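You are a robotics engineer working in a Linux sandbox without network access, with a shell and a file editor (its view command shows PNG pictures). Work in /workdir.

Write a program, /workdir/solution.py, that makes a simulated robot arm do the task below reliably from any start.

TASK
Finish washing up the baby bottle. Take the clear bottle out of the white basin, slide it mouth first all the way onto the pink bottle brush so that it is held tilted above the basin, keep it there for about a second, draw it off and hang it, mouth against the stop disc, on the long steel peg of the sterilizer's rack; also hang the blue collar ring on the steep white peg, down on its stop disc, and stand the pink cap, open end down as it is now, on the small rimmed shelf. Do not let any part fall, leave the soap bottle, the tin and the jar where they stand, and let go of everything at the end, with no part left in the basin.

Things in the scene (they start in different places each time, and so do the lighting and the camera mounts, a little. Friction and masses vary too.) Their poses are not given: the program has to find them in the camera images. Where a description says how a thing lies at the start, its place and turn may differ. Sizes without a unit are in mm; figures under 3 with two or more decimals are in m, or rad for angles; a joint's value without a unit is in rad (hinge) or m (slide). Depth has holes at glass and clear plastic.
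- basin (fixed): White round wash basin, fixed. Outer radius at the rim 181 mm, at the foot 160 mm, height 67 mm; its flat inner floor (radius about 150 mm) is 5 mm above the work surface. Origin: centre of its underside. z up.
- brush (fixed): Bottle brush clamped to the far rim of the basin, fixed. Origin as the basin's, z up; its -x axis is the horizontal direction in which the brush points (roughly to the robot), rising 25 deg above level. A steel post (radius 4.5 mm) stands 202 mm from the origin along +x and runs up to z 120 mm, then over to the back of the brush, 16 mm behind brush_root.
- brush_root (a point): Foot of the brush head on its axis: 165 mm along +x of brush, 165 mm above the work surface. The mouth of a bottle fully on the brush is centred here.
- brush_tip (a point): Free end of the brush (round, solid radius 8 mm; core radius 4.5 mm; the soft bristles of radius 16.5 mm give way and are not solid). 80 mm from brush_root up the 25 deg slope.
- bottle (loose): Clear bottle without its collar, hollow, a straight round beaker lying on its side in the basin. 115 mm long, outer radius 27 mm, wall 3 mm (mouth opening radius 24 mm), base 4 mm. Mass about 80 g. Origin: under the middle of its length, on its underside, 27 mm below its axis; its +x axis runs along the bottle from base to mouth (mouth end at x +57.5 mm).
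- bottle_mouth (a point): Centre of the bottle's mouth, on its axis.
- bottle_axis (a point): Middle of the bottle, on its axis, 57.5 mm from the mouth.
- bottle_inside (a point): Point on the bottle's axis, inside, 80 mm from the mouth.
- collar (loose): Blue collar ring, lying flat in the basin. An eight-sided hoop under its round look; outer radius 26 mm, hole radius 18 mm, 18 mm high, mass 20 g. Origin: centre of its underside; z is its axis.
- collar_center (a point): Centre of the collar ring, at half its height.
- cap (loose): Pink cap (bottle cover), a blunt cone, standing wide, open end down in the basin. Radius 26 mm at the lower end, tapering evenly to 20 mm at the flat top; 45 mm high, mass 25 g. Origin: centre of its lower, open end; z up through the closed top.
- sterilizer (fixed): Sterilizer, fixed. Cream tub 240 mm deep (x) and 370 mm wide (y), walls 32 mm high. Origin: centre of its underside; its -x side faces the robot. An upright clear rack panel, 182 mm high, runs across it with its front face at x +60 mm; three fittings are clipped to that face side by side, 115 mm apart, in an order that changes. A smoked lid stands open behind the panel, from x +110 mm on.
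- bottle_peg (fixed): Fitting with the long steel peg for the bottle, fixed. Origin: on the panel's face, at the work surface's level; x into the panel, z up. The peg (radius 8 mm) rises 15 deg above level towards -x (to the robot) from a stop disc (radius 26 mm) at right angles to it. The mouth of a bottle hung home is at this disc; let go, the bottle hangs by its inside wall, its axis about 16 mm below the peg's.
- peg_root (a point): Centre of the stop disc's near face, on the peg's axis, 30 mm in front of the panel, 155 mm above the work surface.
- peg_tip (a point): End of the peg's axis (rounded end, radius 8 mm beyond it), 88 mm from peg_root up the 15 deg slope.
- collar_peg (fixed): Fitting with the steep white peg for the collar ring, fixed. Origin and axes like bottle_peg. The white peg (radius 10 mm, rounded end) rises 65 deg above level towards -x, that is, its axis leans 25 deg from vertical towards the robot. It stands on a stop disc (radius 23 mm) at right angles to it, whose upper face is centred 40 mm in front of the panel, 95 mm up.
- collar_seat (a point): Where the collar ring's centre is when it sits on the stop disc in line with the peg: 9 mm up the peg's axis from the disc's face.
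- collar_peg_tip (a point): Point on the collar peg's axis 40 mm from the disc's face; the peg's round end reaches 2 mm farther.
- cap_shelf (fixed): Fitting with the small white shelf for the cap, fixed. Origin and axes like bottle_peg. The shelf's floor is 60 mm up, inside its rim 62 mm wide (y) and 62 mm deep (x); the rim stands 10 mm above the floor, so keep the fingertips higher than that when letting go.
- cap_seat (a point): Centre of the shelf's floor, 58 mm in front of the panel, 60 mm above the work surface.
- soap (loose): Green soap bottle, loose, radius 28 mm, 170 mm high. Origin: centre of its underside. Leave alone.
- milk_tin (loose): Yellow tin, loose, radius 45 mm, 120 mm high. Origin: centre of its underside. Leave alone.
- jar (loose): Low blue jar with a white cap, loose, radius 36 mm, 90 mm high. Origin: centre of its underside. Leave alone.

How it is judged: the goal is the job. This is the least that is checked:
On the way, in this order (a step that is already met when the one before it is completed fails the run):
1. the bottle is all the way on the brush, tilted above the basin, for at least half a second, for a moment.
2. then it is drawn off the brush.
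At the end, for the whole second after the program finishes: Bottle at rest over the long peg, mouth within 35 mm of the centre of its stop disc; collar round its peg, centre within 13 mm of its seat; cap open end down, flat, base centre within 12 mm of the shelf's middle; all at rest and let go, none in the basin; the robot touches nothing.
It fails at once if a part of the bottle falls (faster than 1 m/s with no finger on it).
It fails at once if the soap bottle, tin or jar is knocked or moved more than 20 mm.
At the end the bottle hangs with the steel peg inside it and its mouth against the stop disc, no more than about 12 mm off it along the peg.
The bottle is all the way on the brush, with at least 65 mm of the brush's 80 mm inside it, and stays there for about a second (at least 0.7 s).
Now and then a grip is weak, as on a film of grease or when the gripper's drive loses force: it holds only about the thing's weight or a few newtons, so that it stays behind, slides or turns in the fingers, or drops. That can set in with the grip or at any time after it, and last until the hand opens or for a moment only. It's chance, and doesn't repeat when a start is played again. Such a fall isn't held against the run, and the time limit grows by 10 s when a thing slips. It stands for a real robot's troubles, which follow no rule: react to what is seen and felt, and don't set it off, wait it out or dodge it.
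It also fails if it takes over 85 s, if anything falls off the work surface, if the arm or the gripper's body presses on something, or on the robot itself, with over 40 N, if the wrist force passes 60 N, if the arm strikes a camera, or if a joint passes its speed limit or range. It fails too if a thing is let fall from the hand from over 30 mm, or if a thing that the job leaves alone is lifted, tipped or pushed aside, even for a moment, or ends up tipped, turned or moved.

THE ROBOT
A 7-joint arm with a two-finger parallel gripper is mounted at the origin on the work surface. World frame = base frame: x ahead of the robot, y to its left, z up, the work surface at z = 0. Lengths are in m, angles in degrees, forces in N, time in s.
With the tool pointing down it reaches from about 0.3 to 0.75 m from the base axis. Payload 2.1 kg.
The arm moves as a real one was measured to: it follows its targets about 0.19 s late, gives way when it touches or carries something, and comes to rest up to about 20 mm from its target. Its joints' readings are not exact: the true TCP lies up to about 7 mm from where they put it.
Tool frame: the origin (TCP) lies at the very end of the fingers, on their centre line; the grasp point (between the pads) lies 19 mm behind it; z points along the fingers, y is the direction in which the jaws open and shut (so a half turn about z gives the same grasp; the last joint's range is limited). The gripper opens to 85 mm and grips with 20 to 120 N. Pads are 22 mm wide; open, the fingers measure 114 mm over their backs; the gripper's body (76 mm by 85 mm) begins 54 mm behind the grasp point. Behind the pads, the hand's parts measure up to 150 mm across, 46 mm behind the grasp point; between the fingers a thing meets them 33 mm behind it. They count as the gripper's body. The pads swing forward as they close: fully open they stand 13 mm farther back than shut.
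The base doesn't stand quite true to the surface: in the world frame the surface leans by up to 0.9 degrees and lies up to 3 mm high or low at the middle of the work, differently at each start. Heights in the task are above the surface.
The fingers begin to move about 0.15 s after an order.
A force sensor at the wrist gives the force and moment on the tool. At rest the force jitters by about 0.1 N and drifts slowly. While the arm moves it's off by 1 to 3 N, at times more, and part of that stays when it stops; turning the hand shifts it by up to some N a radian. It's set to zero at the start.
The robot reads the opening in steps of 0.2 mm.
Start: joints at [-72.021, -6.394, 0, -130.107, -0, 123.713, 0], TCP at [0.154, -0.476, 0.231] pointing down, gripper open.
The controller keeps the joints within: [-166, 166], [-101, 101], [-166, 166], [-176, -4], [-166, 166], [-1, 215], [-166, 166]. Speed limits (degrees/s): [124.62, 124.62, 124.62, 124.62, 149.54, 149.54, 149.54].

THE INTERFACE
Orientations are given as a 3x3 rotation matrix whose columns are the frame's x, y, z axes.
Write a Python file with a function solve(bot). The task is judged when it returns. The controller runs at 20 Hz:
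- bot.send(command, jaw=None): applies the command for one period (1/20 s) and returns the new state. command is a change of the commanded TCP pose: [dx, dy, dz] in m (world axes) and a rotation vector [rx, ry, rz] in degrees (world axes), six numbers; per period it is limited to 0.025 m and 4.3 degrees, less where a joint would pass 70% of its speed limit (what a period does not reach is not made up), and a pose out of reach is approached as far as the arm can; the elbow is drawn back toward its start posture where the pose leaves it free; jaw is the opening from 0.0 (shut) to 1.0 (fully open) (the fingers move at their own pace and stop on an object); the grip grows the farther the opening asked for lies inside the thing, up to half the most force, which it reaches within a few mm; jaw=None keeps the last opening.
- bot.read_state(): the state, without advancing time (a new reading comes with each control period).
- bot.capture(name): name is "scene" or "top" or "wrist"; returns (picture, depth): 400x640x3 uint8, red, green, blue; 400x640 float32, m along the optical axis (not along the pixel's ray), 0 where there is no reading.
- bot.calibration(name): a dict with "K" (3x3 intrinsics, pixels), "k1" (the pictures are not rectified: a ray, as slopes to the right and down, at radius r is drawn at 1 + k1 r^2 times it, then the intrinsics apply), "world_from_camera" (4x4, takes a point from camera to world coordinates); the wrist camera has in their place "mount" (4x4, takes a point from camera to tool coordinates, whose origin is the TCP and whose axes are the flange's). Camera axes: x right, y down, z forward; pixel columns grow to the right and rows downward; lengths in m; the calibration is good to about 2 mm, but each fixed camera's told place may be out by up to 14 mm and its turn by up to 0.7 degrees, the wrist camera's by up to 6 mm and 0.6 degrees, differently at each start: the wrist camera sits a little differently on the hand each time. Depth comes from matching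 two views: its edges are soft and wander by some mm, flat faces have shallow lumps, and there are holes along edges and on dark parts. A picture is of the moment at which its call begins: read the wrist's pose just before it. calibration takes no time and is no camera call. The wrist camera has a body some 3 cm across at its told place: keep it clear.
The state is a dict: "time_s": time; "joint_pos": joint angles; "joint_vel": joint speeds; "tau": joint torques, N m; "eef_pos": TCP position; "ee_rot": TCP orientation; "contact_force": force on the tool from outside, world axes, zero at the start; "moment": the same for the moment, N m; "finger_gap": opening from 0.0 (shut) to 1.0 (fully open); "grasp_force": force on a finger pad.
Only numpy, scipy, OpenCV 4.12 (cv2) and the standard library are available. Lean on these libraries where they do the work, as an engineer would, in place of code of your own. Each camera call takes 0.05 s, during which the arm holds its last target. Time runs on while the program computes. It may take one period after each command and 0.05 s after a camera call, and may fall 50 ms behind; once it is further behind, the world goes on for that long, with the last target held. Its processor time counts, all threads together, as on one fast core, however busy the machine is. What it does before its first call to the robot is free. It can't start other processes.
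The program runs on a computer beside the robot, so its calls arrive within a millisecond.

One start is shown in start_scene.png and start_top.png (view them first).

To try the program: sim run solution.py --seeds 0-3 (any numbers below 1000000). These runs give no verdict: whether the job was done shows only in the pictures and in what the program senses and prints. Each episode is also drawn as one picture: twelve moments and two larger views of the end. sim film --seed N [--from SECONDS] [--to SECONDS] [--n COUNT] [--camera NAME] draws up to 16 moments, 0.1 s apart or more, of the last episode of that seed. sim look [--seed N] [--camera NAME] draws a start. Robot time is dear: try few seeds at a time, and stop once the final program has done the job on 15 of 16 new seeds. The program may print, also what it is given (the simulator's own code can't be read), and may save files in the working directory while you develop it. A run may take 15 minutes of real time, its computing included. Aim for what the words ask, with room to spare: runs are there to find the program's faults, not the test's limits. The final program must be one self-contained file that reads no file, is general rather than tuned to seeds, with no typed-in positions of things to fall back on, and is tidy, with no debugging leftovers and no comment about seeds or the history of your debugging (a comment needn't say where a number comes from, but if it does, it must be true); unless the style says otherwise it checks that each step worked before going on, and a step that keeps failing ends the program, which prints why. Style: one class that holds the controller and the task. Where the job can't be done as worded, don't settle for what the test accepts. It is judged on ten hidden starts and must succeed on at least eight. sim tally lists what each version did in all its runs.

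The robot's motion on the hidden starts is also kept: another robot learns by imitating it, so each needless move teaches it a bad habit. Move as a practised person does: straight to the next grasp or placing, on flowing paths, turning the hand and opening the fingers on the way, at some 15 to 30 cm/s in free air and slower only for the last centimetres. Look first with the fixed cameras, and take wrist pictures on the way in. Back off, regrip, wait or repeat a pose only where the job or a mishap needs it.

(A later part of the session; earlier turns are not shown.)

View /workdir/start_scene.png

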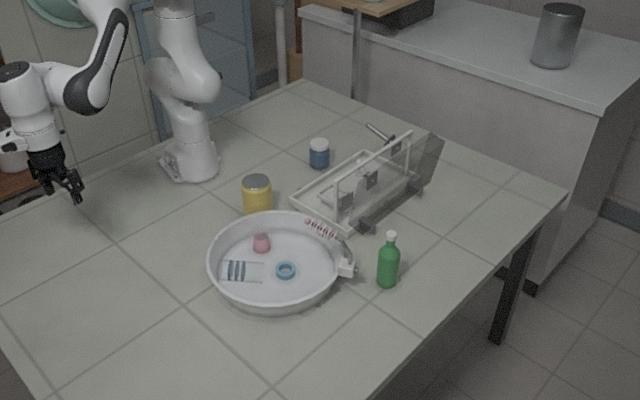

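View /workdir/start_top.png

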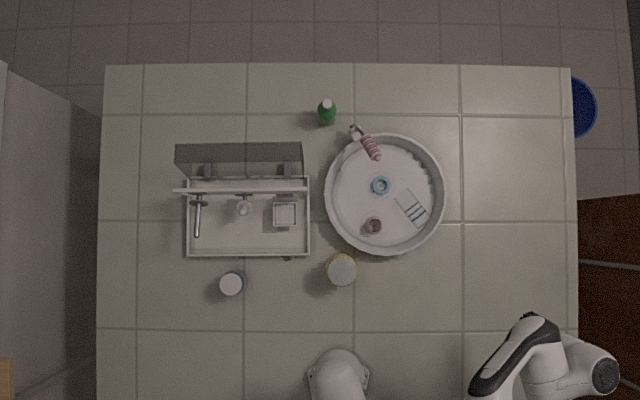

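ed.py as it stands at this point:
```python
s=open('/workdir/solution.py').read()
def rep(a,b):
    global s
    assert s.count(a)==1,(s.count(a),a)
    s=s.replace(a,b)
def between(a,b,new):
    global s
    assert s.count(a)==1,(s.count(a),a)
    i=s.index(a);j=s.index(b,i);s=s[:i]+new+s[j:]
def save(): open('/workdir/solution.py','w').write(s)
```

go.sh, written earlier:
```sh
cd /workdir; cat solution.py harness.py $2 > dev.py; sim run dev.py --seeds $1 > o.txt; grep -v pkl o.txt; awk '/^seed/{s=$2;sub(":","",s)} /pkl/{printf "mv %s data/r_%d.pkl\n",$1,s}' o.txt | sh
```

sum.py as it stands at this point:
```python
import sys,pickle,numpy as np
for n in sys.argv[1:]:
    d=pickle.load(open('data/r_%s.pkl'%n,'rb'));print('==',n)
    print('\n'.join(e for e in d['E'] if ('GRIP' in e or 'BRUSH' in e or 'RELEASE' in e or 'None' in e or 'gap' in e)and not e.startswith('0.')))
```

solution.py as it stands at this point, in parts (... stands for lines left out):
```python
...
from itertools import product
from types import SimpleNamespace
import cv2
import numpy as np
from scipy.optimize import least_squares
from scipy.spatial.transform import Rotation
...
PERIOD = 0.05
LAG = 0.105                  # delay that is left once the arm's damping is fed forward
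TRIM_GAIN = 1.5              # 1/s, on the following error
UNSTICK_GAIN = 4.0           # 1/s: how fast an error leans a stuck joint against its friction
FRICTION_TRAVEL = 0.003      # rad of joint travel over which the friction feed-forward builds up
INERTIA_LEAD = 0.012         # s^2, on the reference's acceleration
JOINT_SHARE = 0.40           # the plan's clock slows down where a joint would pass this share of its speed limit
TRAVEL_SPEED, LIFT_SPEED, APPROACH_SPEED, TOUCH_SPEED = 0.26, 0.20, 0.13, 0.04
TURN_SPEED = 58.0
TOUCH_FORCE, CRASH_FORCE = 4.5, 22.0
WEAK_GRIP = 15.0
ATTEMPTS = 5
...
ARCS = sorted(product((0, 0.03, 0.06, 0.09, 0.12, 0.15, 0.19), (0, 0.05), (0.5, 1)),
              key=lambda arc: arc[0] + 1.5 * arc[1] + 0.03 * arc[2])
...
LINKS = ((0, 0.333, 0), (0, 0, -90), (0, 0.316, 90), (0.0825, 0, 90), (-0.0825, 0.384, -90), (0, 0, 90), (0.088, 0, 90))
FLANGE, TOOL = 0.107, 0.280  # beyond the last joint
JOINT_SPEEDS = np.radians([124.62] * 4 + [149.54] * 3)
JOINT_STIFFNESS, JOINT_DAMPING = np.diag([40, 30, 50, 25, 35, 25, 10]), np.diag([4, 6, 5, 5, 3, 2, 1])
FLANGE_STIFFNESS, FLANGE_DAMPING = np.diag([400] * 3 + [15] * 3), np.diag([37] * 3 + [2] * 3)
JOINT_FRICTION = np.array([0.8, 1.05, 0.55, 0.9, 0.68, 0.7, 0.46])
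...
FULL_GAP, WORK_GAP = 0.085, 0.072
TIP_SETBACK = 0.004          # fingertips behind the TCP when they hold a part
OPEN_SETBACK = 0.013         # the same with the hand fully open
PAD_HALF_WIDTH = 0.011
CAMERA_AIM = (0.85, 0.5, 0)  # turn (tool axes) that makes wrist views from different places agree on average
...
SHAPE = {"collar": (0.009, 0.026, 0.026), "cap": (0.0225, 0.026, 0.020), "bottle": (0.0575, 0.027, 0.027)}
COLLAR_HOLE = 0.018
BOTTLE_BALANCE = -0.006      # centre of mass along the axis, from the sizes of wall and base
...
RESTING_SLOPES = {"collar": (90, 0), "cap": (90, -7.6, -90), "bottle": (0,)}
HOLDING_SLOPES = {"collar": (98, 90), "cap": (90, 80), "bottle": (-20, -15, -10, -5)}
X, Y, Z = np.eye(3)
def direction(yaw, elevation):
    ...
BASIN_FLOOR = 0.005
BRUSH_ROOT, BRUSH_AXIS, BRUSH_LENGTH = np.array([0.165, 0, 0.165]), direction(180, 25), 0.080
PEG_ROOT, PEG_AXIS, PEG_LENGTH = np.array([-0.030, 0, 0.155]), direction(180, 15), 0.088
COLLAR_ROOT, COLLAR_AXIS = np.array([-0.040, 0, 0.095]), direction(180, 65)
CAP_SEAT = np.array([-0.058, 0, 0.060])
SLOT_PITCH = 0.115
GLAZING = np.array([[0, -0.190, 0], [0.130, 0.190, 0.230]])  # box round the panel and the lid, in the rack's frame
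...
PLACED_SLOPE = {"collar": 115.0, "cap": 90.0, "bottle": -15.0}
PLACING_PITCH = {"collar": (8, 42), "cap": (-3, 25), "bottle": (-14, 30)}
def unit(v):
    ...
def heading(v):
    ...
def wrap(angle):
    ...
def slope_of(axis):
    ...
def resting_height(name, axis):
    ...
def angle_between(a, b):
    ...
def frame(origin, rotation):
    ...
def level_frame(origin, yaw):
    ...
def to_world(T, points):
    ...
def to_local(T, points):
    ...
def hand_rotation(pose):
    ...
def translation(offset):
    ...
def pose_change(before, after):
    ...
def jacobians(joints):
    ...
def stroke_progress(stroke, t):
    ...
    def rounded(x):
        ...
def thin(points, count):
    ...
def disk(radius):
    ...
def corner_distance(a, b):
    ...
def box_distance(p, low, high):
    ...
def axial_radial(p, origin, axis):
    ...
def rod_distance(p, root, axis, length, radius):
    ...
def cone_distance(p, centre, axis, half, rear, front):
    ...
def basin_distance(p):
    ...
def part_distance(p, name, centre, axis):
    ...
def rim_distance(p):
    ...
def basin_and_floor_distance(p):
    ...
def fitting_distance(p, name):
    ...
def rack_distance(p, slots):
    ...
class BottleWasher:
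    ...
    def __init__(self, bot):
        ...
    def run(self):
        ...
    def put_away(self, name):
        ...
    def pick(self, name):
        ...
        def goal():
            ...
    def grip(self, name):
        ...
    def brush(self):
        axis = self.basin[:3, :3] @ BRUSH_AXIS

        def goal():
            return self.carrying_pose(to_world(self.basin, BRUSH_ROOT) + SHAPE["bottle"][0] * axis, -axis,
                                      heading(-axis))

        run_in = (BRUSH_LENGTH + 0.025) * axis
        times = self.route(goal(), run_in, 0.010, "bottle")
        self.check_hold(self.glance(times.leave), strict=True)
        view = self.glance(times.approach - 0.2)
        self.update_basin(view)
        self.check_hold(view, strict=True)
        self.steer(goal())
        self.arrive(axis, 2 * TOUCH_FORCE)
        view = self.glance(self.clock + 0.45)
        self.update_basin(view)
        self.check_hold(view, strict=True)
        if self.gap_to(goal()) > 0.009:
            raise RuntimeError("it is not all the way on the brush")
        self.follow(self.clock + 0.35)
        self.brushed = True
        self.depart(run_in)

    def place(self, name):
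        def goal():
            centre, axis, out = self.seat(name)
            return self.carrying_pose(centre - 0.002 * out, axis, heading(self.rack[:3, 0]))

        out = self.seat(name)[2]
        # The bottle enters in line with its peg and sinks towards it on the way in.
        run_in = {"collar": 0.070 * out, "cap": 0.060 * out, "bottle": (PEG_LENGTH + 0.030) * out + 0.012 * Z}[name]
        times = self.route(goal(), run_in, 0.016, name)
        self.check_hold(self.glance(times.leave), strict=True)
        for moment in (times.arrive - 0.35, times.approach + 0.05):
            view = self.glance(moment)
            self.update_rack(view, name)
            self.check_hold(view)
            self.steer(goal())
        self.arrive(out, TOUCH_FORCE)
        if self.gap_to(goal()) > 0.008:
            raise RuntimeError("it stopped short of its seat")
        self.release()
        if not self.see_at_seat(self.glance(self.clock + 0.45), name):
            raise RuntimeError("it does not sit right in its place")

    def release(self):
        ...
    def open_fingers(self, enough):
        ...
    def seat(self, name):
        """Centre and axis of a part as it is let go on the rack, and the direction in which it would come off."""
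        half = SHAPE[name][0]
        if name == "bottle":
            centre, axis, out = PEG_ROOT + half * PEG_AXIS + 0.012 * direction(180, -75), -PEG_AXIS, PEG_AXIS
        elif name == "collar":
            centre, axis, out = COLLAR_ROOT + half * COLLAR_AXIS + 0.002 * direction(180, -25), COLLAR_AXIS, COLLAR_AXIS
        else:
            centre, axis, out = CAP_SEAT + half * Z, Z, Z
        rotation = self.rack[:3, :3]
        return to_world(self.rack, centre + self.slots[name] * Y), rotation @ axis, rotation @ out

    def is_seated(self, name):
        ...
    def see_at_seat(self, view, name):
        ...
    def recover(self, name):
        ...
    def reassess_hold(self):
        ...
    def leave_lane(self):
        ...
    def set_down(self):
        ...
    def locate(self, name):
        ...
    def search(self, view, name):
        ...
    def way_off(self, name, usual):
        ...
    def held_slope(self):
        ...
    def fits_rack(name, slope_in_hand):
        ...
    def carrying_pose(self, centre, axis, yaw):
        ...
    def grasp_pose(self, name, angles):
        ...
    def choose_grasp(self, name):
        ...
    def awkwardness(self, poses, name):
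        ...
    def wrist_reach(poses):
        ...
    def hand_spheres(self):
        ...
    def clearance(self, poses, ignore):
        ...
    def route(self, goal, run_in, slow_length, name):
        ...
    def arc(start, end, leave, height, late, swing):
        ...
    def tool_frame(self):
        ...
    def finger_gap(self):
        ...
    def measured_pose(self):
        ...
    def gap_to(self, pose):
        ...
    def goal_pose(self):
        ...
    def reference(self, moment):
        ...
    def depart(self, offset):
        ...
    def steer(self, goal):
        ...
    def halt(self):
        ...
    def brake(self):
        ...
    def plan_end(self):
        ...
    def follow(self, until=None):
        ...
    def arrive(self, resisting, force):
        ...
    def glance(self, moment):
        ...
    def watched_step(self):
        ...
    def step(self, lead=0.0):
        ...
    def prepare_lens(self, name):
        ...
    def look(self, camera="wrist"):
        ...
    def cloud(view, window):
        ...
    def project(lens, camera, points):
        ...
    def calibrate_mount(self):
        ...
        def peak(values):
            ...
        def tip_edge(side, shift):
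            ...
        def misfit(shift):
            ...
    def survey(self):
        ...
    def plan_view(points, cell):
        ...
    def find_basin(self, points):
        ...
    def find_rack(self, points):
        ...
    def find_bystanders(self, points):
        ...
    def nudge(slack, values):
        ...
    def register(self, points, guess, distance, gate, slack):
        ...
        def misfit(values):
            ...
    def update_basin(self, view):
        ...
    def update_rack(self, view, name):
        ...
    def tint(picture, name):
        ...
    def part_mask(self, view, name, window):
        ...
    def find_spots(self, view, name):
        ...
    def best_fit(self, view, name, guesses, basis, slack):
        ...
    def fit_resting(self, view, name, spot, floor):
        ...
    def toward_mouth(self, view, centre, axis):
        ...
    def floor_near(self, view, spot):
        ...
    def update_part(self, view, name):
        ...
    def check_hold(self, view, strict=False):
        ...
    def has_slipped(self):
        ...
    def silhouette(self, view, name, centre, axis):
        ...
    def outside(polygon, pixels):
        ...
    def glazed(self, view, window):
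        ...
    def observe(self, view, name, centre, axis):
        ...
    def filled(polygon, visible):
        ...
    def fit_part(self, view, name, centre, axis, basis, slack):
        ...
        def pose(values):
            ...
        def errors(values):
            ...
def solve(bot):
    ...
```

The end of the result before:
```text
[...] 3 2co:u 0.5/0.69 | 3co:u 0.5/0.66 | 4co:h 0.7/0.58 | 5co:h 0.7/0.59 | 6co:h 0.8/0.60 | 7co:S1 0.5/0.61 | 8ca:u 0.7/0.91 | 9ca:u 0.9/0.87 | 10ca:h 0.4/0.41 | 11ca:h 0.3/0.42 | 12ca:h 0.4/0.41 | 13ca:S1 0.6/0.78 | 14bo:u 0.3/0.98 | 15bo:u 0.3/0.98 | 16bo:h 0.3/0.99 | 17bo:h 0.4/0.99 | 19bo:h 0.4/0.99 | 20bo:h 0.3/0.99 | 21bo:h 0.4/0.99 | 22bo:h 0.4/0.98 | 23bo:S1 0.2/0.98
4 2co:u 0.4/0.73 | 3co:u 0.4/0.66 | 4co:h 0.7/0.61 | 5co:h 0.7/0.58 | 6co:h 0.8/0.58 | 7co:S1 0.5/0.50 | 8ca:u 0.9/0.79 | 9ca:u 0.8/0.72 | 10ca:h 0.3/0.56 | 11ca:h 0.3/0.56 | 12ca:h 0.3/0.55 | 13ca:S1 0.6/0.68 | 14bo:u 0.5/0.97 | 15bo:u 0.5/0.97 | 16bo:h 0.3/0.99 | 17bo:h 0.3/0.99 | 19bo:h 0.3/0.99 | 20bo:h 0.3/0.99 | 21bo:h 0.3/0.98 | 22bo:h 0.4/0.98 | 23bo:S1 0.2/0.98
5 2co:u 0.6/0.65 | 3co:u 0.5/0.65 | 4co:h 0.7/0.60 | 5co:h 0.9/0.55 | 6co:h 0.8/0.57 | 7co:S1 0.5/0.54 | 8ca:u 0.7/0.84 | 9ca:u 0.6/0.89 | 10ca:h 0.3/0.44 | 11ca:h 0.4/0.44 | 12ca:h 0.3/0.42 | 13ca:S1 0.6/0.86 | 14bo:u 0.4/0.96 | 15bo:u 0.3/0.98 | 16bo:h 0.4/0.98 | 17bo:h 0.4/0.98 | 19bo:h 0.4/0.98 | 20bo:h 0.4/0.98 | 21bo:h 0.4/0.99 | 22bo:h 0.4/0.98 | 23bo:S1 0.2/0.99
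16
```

```bash
cd /workdir; export OMP_NUM_THREADS=1 OPENBLAS_NUM_THREADS=1; python3 - <<'E'
from ed import *
rep('''        if not self.see_at_seat(self.glance(self.clock + 0.45), name):''','''        view = self.glance(self.clock + 0.45)
        self.update_rack(view, name)
        if not self.see_at_seat(view, name):''')
rep('0.012 * direction(180, -75)','0.013 * direction(180, -75)')
save()
E
python3 simtask.py "[{}]" && sed -i "s/'GRIP' in e or/'GRIP' in e or 'SEAT' in e or/" sum.py && sh go.sh 6-13 | grep -v drawn; python3 sum.py 6 7 8 9 10 11 12 13
```

```text
{} [1.26, 2.52, 0.97, -0.69, 2.47, 6.31, 28.54, 15.24, 0.25]
seed 6: ran (34.21 s, 0.16 s of it while the program computed)
  peaks (forces smoothed over 0.04 s; joint_speed as a share of its limit): {'wrist_N': 11.83, 'joint_speed': 0.5}
  printed:
    7.5 s, collar: the hand ran into something
    Done: the bottle is brushed, and bottle, collar and cap are on the rack.
seed 7: ran (30.15 s, 0.15 s of it while the program computed)
  peaks (forces smoothed over 0.04 s; joint_speed as a share of its limit): {'wrist_N': 10.66, 'joint_speed': 0.4}
  printed:
    Done: the bottle is brushed, and bottle, collar and cap are on the rack.
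seed 8: ran (32.82 s, 0.07 s of it while the program computed)
  peaks (forces smoothed over 0.04 s; joint_speed as a share of its limit): {'wrist_N': 8.75, 'joint_speed': 0.38}
  printed:
    Done: the bottle is brushed, and bottle, collar and cap are on the rack.
seed 9: ran (33.12 s, 0.17 s of it while the program computed)
  peaks (forces smoothed over 0.04 s; joint_speed as a share of its limit): {'wrist_N': 11.18, 'joint_speed': 0.37}
  printed:
    Done: the bottle is brushed, and bottle, collar and cap are on the rack.
seed 10: ran (30.2 s, 0.15 s of it while the program computed)
  peaks (forces smoothed over 0.04 s; joint_speed as a share of its limit): {'wrist_N': 10.7, 'joint_speed': 0.4}
  printed:
    Done: the bottle is brushed, and bottle, collar and cap are on the rack.
seed 11: ran (32.91 s, 0.06 s of it while the program computed)
  peaks (forces smoothed over 0.04 s; joint_speed as a share of its limit): {'wrist_N': 9.12, 'joint_speed': 0.61}
  printed:
    Done: the bottle is brushed, and bottle, collar and cap are on the rack.
seed 12: ran (41.83 s, 0.23 s of it while the program computed)
  peaks (forces smoothed over 0.04 s; joint_speed as a share of its limit): {'wrist_N': 14.8, 'joint_speed': 0.44}
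  printed:
    6.6 s, collar: the hand ran into something
    9.8 s, collar: the hand ran into something
    Done: the bottle is brushed, and bottle, collar and cap are on the rack.
seed 13: ran (35.56 s, 0.11 s of it while the program computed)
  peaks (forces smoothed over 0.04 s; joint_speed as a share of its limit): {'wrist_N': 10.83, 'joint_speed': 0.48}
  printed:
    7.5 s, collar: the hand ran into something
    Done: the bottle is brushed, and bottle, collar and cap are on the rack.
8 run
== 6
3.10 GRIP collar [ 5.4 -8.   0. ] err [ 1.1 -0.1  0.4] [ 0.3  0.  -0. ] F [-2.  -0.3 -0. ]
3.50  gap 49.1 force 61.9 [-1.5 -0.  -5.7]
10.00 RELEASE err [-0.5  0.4  1.6] [0.  0.1 0. ] F [-3.4 -0.8  1.1] [-1.1 -0.  -6.9] 97.4
10.70 SEAT collar True [-4.5 -0.9 -2.7] out -0.5 ang 0.3
13.95 GRIP cap [ 7.6 10.   0. ] err [-0.  -1.7 -0.8] [ 0.1 -0.2 -0.1] F [-2.2 -0.7 -0.7]
14.35  gap 44.3 force 60.5 [-2.  -0.  -8.6]
18.70 RELEASE err [0.7 1.7 1.7] [-0.   0.2  0.1] F [-2.3 -0.8  0.4] [-0.4  0.  -9.8] 80.1
19.40 SEAT cap True [ 2.1 -0.1 -2.1] out -2.1 ang 1.3
23.00 GRIP bottle [47. 20. 10.] err [-2.4 -0.8 -2.1] [ 0.3 -0.3  0.2] F [-2.1 -1.   0.2]
23.35  gap 52.2 force 62.5 [  4.9  -0.  -13.9]
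31.50 RELEASE err [-0.1  0.1 -1.4] [-0.  -0.   0.1] F [-2.4 -0.7 -0.9] [  6.5  -0.  -14.6] -20.1
32.20 SEAT bottle True [ 0.2  1.3 -4.5] out -1.3 ang 0.5
== 7
3.00 GRIP collar [-0.8 -8.   0. ] err [ 0.6 -0.1  0. ] [0.3 0.  0. ] F [-0.8  0.1 -0.1]
3.40  gap 49.2 force 61.9 [-1.2 -0.  -5.9]
7.00 RELEASE err [0.7 1.  2.4] [-0.   0.1 -0. ] F [-3.1 -0.1  2.3] [-0.9  0.  -7.4] 99.3
7.70 SEAT collar True [-4.7 -0.1 -2.7] out -0.4 ang 0.6
10.40 GRIP cap [-7.9  0.   0. ] err [-1.  -0.4 -0.1] [ 0.1 -0.2 -0.1] F [-1.3  0.   0.1]
10.85  gap 43.9 force 60.4 [-1.3 -0.  -7.7]
14.30 RELEASE err [1.  0.2 2. ] [-0.2 -0.1 -0.2] F [-2.1  0.   4.4] [-0.   0.  -9.4] 92.6
15.00 SEAT cap True [ 2.  -0.1 -2. ] out -2.0 ang 4.2
18.25 GRIP bottle [-40.  20.   0.] err [ 0.5 -0.8 -1.1] [-0.   0.1 -0. ] F [-0.3  0.2 -0.2]
18.60  gap 52.8 force 62.8 [  4.   -0.  -14.5]
22.15   BRUSH tip [-4.9  1.3  0. ] 0.13 [ 0.   0.3 -0.5] [ 0.1 -0.1  0.3] F [-0.6  0.5 -1.2]
27.45 RELEASE err [-1.2  0.1 -1.2] [-0.2  0.  -0.2] F [-2.2  0.5 -1. ] [  3.1   0.  -12.9] -19.8
28.15 SEAT bottle True [ 1.2 -1.8 -5. ] out -2.5 ang 0.7
== 8
3.02 GRIP collar [ 0.3 -8.   0. ] err [ 1.2 -0.5  0.5] [ 0.3 -0.   0. ] F [ 2.4 -0.2 -0.4]
3.42  gap 50.9 force 62.3 [-1.8 -0.  -5.5]
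8.17 RELEASE err [-1.3  1.8  1.7] [-0.2  0.1  0.1] F [-2.5 -1.2  6.8] [-1.2 -0.  -6.9] 97.8
8.87 SEAT collar True [-4.5  0.9 -2.2] out -0.1 ang 0.6
12.67 GRIP cap [-7.1  0.   0. ] err [-0.8 -1.8 -0.5] [ 0.1 -0.2 -0.3] F [ 2.2  0.2 -0.1]
13.07  gap 44.1 force 60.5 [-1.4 -0.  -8. ]
17.07 RELEASE err [0.7 1.3 2.4] [-0.   0.2  0.1] F [2.3 0.5 1.5] [ 0.4 -0.  -9.9] 90.3
17.77 SEAT cap True [ 2.3  0.4 -0.2] out -0.2 ang 1.3
21.27 GRIP bottle [-24.6  20.    0. ] err [-0.  -2.  -1.6] [-0.3  0.1  0. ] F [ 1.5 -0.5 -0.1]
21.62  gap 52.8 force 62.8 [  4.2  -0.  -14.5]
25.62   BRUSH tip [-3.3 -9.9  0. ] 0.15 [ 0.2 -0.8  0.1] [ 0.1 -0.1 -0.1] F [ 2.4  0.4 -1. ]
30.22 RELEASE err [-0.4 -0.  -1.4] [-0.1 -0.1  0.1] F [-1.4 -0.5  0.8] [  4.1  -0.  -13.9] -18.7
30.92 SEAT bottle True [ 0.3  0.3 -4.2] out -1.4 ang 0.6
== 9
3.47 GRIP collar [-36.7  -8.    0. ] err [1.  0.3 0.2] [ 0.1 -0.   0. ] F [-0.3  0.3 -1.2]
3.87  gap 50.2 force 62.1 [-1.7  0.  -5.8]
7.22 RELEASE err [0.2 1.  2.3] [ 0.3  0.1 -0.1] F [-3.  -0.1  3.3] [-0.6  0.  -7.1] 97.7
7.92 SEAT collar True [-5.5  0.8 -2.6] out -0.0 ang 0.4
10.87 GRIP cap [-8.8  0.   0. ] err [ 0.4 -1.5 -0. ] [ 0.  -0.1 -0.1] F [-0.1  0.8 -0. ]
11.32  gap 43.9 force 60.4 [-2.2 -0.  -7.2]
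15.97 RELEASE err [1.4 1.6 2.3] [-0.1  0.4  0. ] F [-1.5  0.7  3.3] [-0.3  0.  -9.4] 89.9
16.67 SEAT cap True [ 2.8  0.9 -0.4] out -0.4 ang 1.7
20.92 GRIP bottle [-42.4  20.  -10. ] err [-0.1 -1.1 -1.5] [-0.  -0.1  0.1] F [-0.   0.3 -0.2]
21.27  gap 52.0 force 62.5 [  4.6   0.  -13.8]
25.42   BRUSH tip [1.4 7.1 0. ] 0.08 [0.3 0.5 0.3] [ 0.1 -0.   0.1] F [-0.9  1.2 -0.8]
30.42 RELEASE err [-1.5  0.5 -1.1] [-0.1 -0.1 -0. ] F [-1.9  0.3 -0.3] [  4.8  -0.  -15.8] -19.9
31.12 SEAT bottle True [ 0.2 -0.8 -4.5] out -1.4 ang 0.7
== 10
3.26 GRIP collar [ 4.3 -8.   0. ] err [ 1.3 -0.   0.5] [ 0.3 -0.   0. ] F [ 0.1 -0.7  0.1]
3.66  gap 48.9 force 61.9 [-1.8 -0.  -5.5]
7.56 RELEASE err [-0.9  0.9  1.8] [-0.1 -0.   0.1] F [-5.6 -4.7  5.1] [-1.7 -0.  -1.7] 97.2
8.26 SEAT collar True [-4.6  0.7 -1.9] out 0.2 ang 1.3
11.31 GRIP cap [-21.6   0.    0. ] err [ 1.  -1.1 -0.6] [ 0.  -0.1 -0.2] F [-0.2 -0.9 -0.2]
11.71  gap 44.3 force 60.5 [-2.  -0.  -7.8]
14.71 RELEASE err [0.9 0.5 2.2] [-0.   0.1 -0. ] F [-0.2 -0.8  0.9] [-1.1 -0.  -9.7] 90.6
15.41 SEAT cap True [ 1.9 -0.7 -0.8] out -0.8 ang 1.1
18.26 GRIP bottle [-25.6  20.    0. ] err [ 0.6 -0.2 -1.4] [ 0.1  0.1 -0.1] F [ 0.2 -0.9 -0.5]
18.61  gap 52.8 force 62.8 [  4.7   0.  -14.5]
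22.06   BRUSH tip [-2.8 -7.2  0. ] 0.19 [ 0.6  0.3 -0.3] [0.1 0.  0.2] F [ 0.1 -1.  -1. ]
27.51 RELEASE err [-0.   0.2 -0.9] [-0.1  0.2 -0.1] F [ 0.9 -0.8 -0.8] [  4.7  -0.  -14.9] -21.1
28.21 SEAT bottle True [ 0.  -0.2 -4.3] out -1.1 ang 1.2
== 11
3.76 GRIP collar [ 4.1 -8.   0. ] err [ 1.2  0.5 -0.2] [0.1 0.  0.1] F [ 1.1  0.5 -0.3]
4.16  gap 49.8 force 62.0 [-2.1 -0.  -5.3]
7.76 RELEASE err [0.1 1.9 0.2] [-0.   0.1  0.2] F [-0.   0.2  0.7] [-1.4  0.  -7. ] 98.8
8.46 SEAT collar True [-3.9  0.8 -2.3] out -0.5 ang 0.4
11.71 GRIP cap [-13.  10.   0.] err [ 0.5 -1.3 -0.7] [-0.   0.  -0.1] F [0.6 0.2 0.1]
12.11  gap 44.1 force 60.4 [-1.9  0.  -8.3]
16.36 RELEASE err [0.3 1.1 1.9] [0. 0. 0.] F [-2.4 -1.1 10.5] [ -0.9  -0.  -10.2] 81.4
17.06 SEAT cap True [ 2.9  0.4 -0.4] out -0.4 ang 1.1
21.01 GRIP bottle [-12.1  20.  -10. ] err [-0.5  0.  -3.5] [ 0.  -0.5  0.5] F [0.  0.4 0.5]
21.36  gap 52.2 force 62.6 [  5.6   0.  -14.4]
26.01   BRUSH tip [-5.  -4.5  0. ] 0.22 [-0.4 -0.2  0.1] [-0.  -0.3  0. ] F [ 1.1 -0.2 -0.8]
30.31 RELEASE err [-0.7  1.5 -1.3] [0.1 0.  0.1] F [-0.4  0.4 -0.4] [  5.9  -0.  -15. ] -20.2
31.01 SEAT bottle True [ 0.2 -1.5 -5.6] out -1.6 ang 0.7
== 12
3.26 GRIP collar [-53.7  -8.    0. ] err [1.1 0.4 0.2] [0. 0. 0.] F [-0.2 -0.1 -0.2]
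3.66  gap 50.2 force 62.1 [-1.4  0.  -5.9]
12.12 RELEASE err [ -90.6 -227.4  -88.2] [-76.5 -28.1   0. ] F [-1.3  0.5  2.6] [-2.6  0.  -9.9] 101.1
15.38 GRIP collar [-43.6  -5.9  -1.4] err [-0.9  0.4 -0. ] [ 0.2 -0.1 -0. ] F [-0.3 -0.  -0.1]
15.78  gap 50.0 force 62.1 [-1.9  0.  -5.8]
18.52 RELEASE err [ 0.5 -1.5  2.8] [-0.  -0.   0.1] F [-4.1 -0.4  6.5] [-0.6 -0.  -7.6] 98.3
19.23 SEAT collar True [-4.7 -1.4 -2.3] out -0.1 ang 1.3
22.02 GRIP cap [1.3 0.  0. ] err [-0.7 -1.7 -0.4] [ 0.1 -0.3 -0.1] F [ 0.3 -0.2  0.2]
22.48  gap 43.9 force 60.5 [-1.6 -0.  -7. ]
26.27 RELEASE err [1.6 1.3 2.5] [-0.1  0.1  0. ] F [-0.3 -0.7  2.4] [  0.5   0.  -10. ] 91.5
26.98 SEAT cap True [ 2.9 -0.3 -1.2] out -1.2 ang 1.1
30.12 GRIP bottle [-21.3  20.    0. ] err [-0.4 -1.9 -2. ] [-0.3 -0.   0. ] F [-0.2 -0.2 -0. ]
30.48  gap 52.8 force 62.8 [  3.8   0.  -14.4]
33.83   BRUSH tip [-5.3  4.   0. ] 0.15 [-1.1 -1.4 -0.6] [-0.1 -0.2 -0.2] F [-0.3  0.1 -1.4]
39.17 RELEASE err [-1.3  1.3 -1.3] [-0.1 -0.   0. ] F [-1.8 -0.3 -0.1] [  4.7   0.  -15.5] -19.7
39.88 SEAT bottle True [ 1.1 -1.1 -4.2] out -2.1 ang 0.6
== 13
3.31 GRIP collar [11.4 -8.   0. ] err [ 1.  -0.4  0.3] [ 0.3 -0.  -0.1] F [ 1.3 -1.  -0. ]
3.71  gap 48.6 force 64.0 [-1.6 -0.  -5.5]
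9.91 RELEASE err [-0.3  0.4  2.1] [ 0.1  0.1 -0. ] F [ 0.5 -1.   0.5] [ 0.3 -0.  -4. ] 98.0
10.61 SEAT collar True [-5.5  1.4 -2.6] out -0.0 ang 0.5
13.66 GRIP cap [-8.9 10.   0. ] err [ 0.2 -1.5 -0.5] [-0.  -0.1 -0.1] F [ 0.5 -0.9 -0.3]
14.11  gap 43.9 force 60.4 [-2.1 -0.  -8.1]
18.86 RELEASE err [1.8 1.3 2.7] [ 0.2  0.4 -0. ] F [ 0.5 -1.3  2.1] [-0.6  0.  -9.9] 79.3
19.56 SEAT cap True [ 2.7  0.9 -0.1] out -0.1 ang 0.7
23.56 GRIP bottle [39.5 20.  10. ] err [-0.2 -0.7 -1.8] [ 0.3 -0.2  0.2] F [ 1.1 -1.3 -0.3]
23.91  gap 52.2 force 62.6 [  4.7  -0.  -14.7]
27.76   BRUSH tip [0.3 2.5 0. ] 0.09 [ 0.6 -0.1 -0. ] [-0.3  0.  -0.1] F [ 0.9 -0.6 -0.6]
32.91 RELEASE err [-0.4  0.5 -1.3] [-0.3  0.1  0. ] F [-0.7 -1.4  0. ] [  6.5   0.  -15.1] -21.2
33.61 SEAT bottle True [ 0.3  1.4 -4.8] out -1.5 ang 0.6
```

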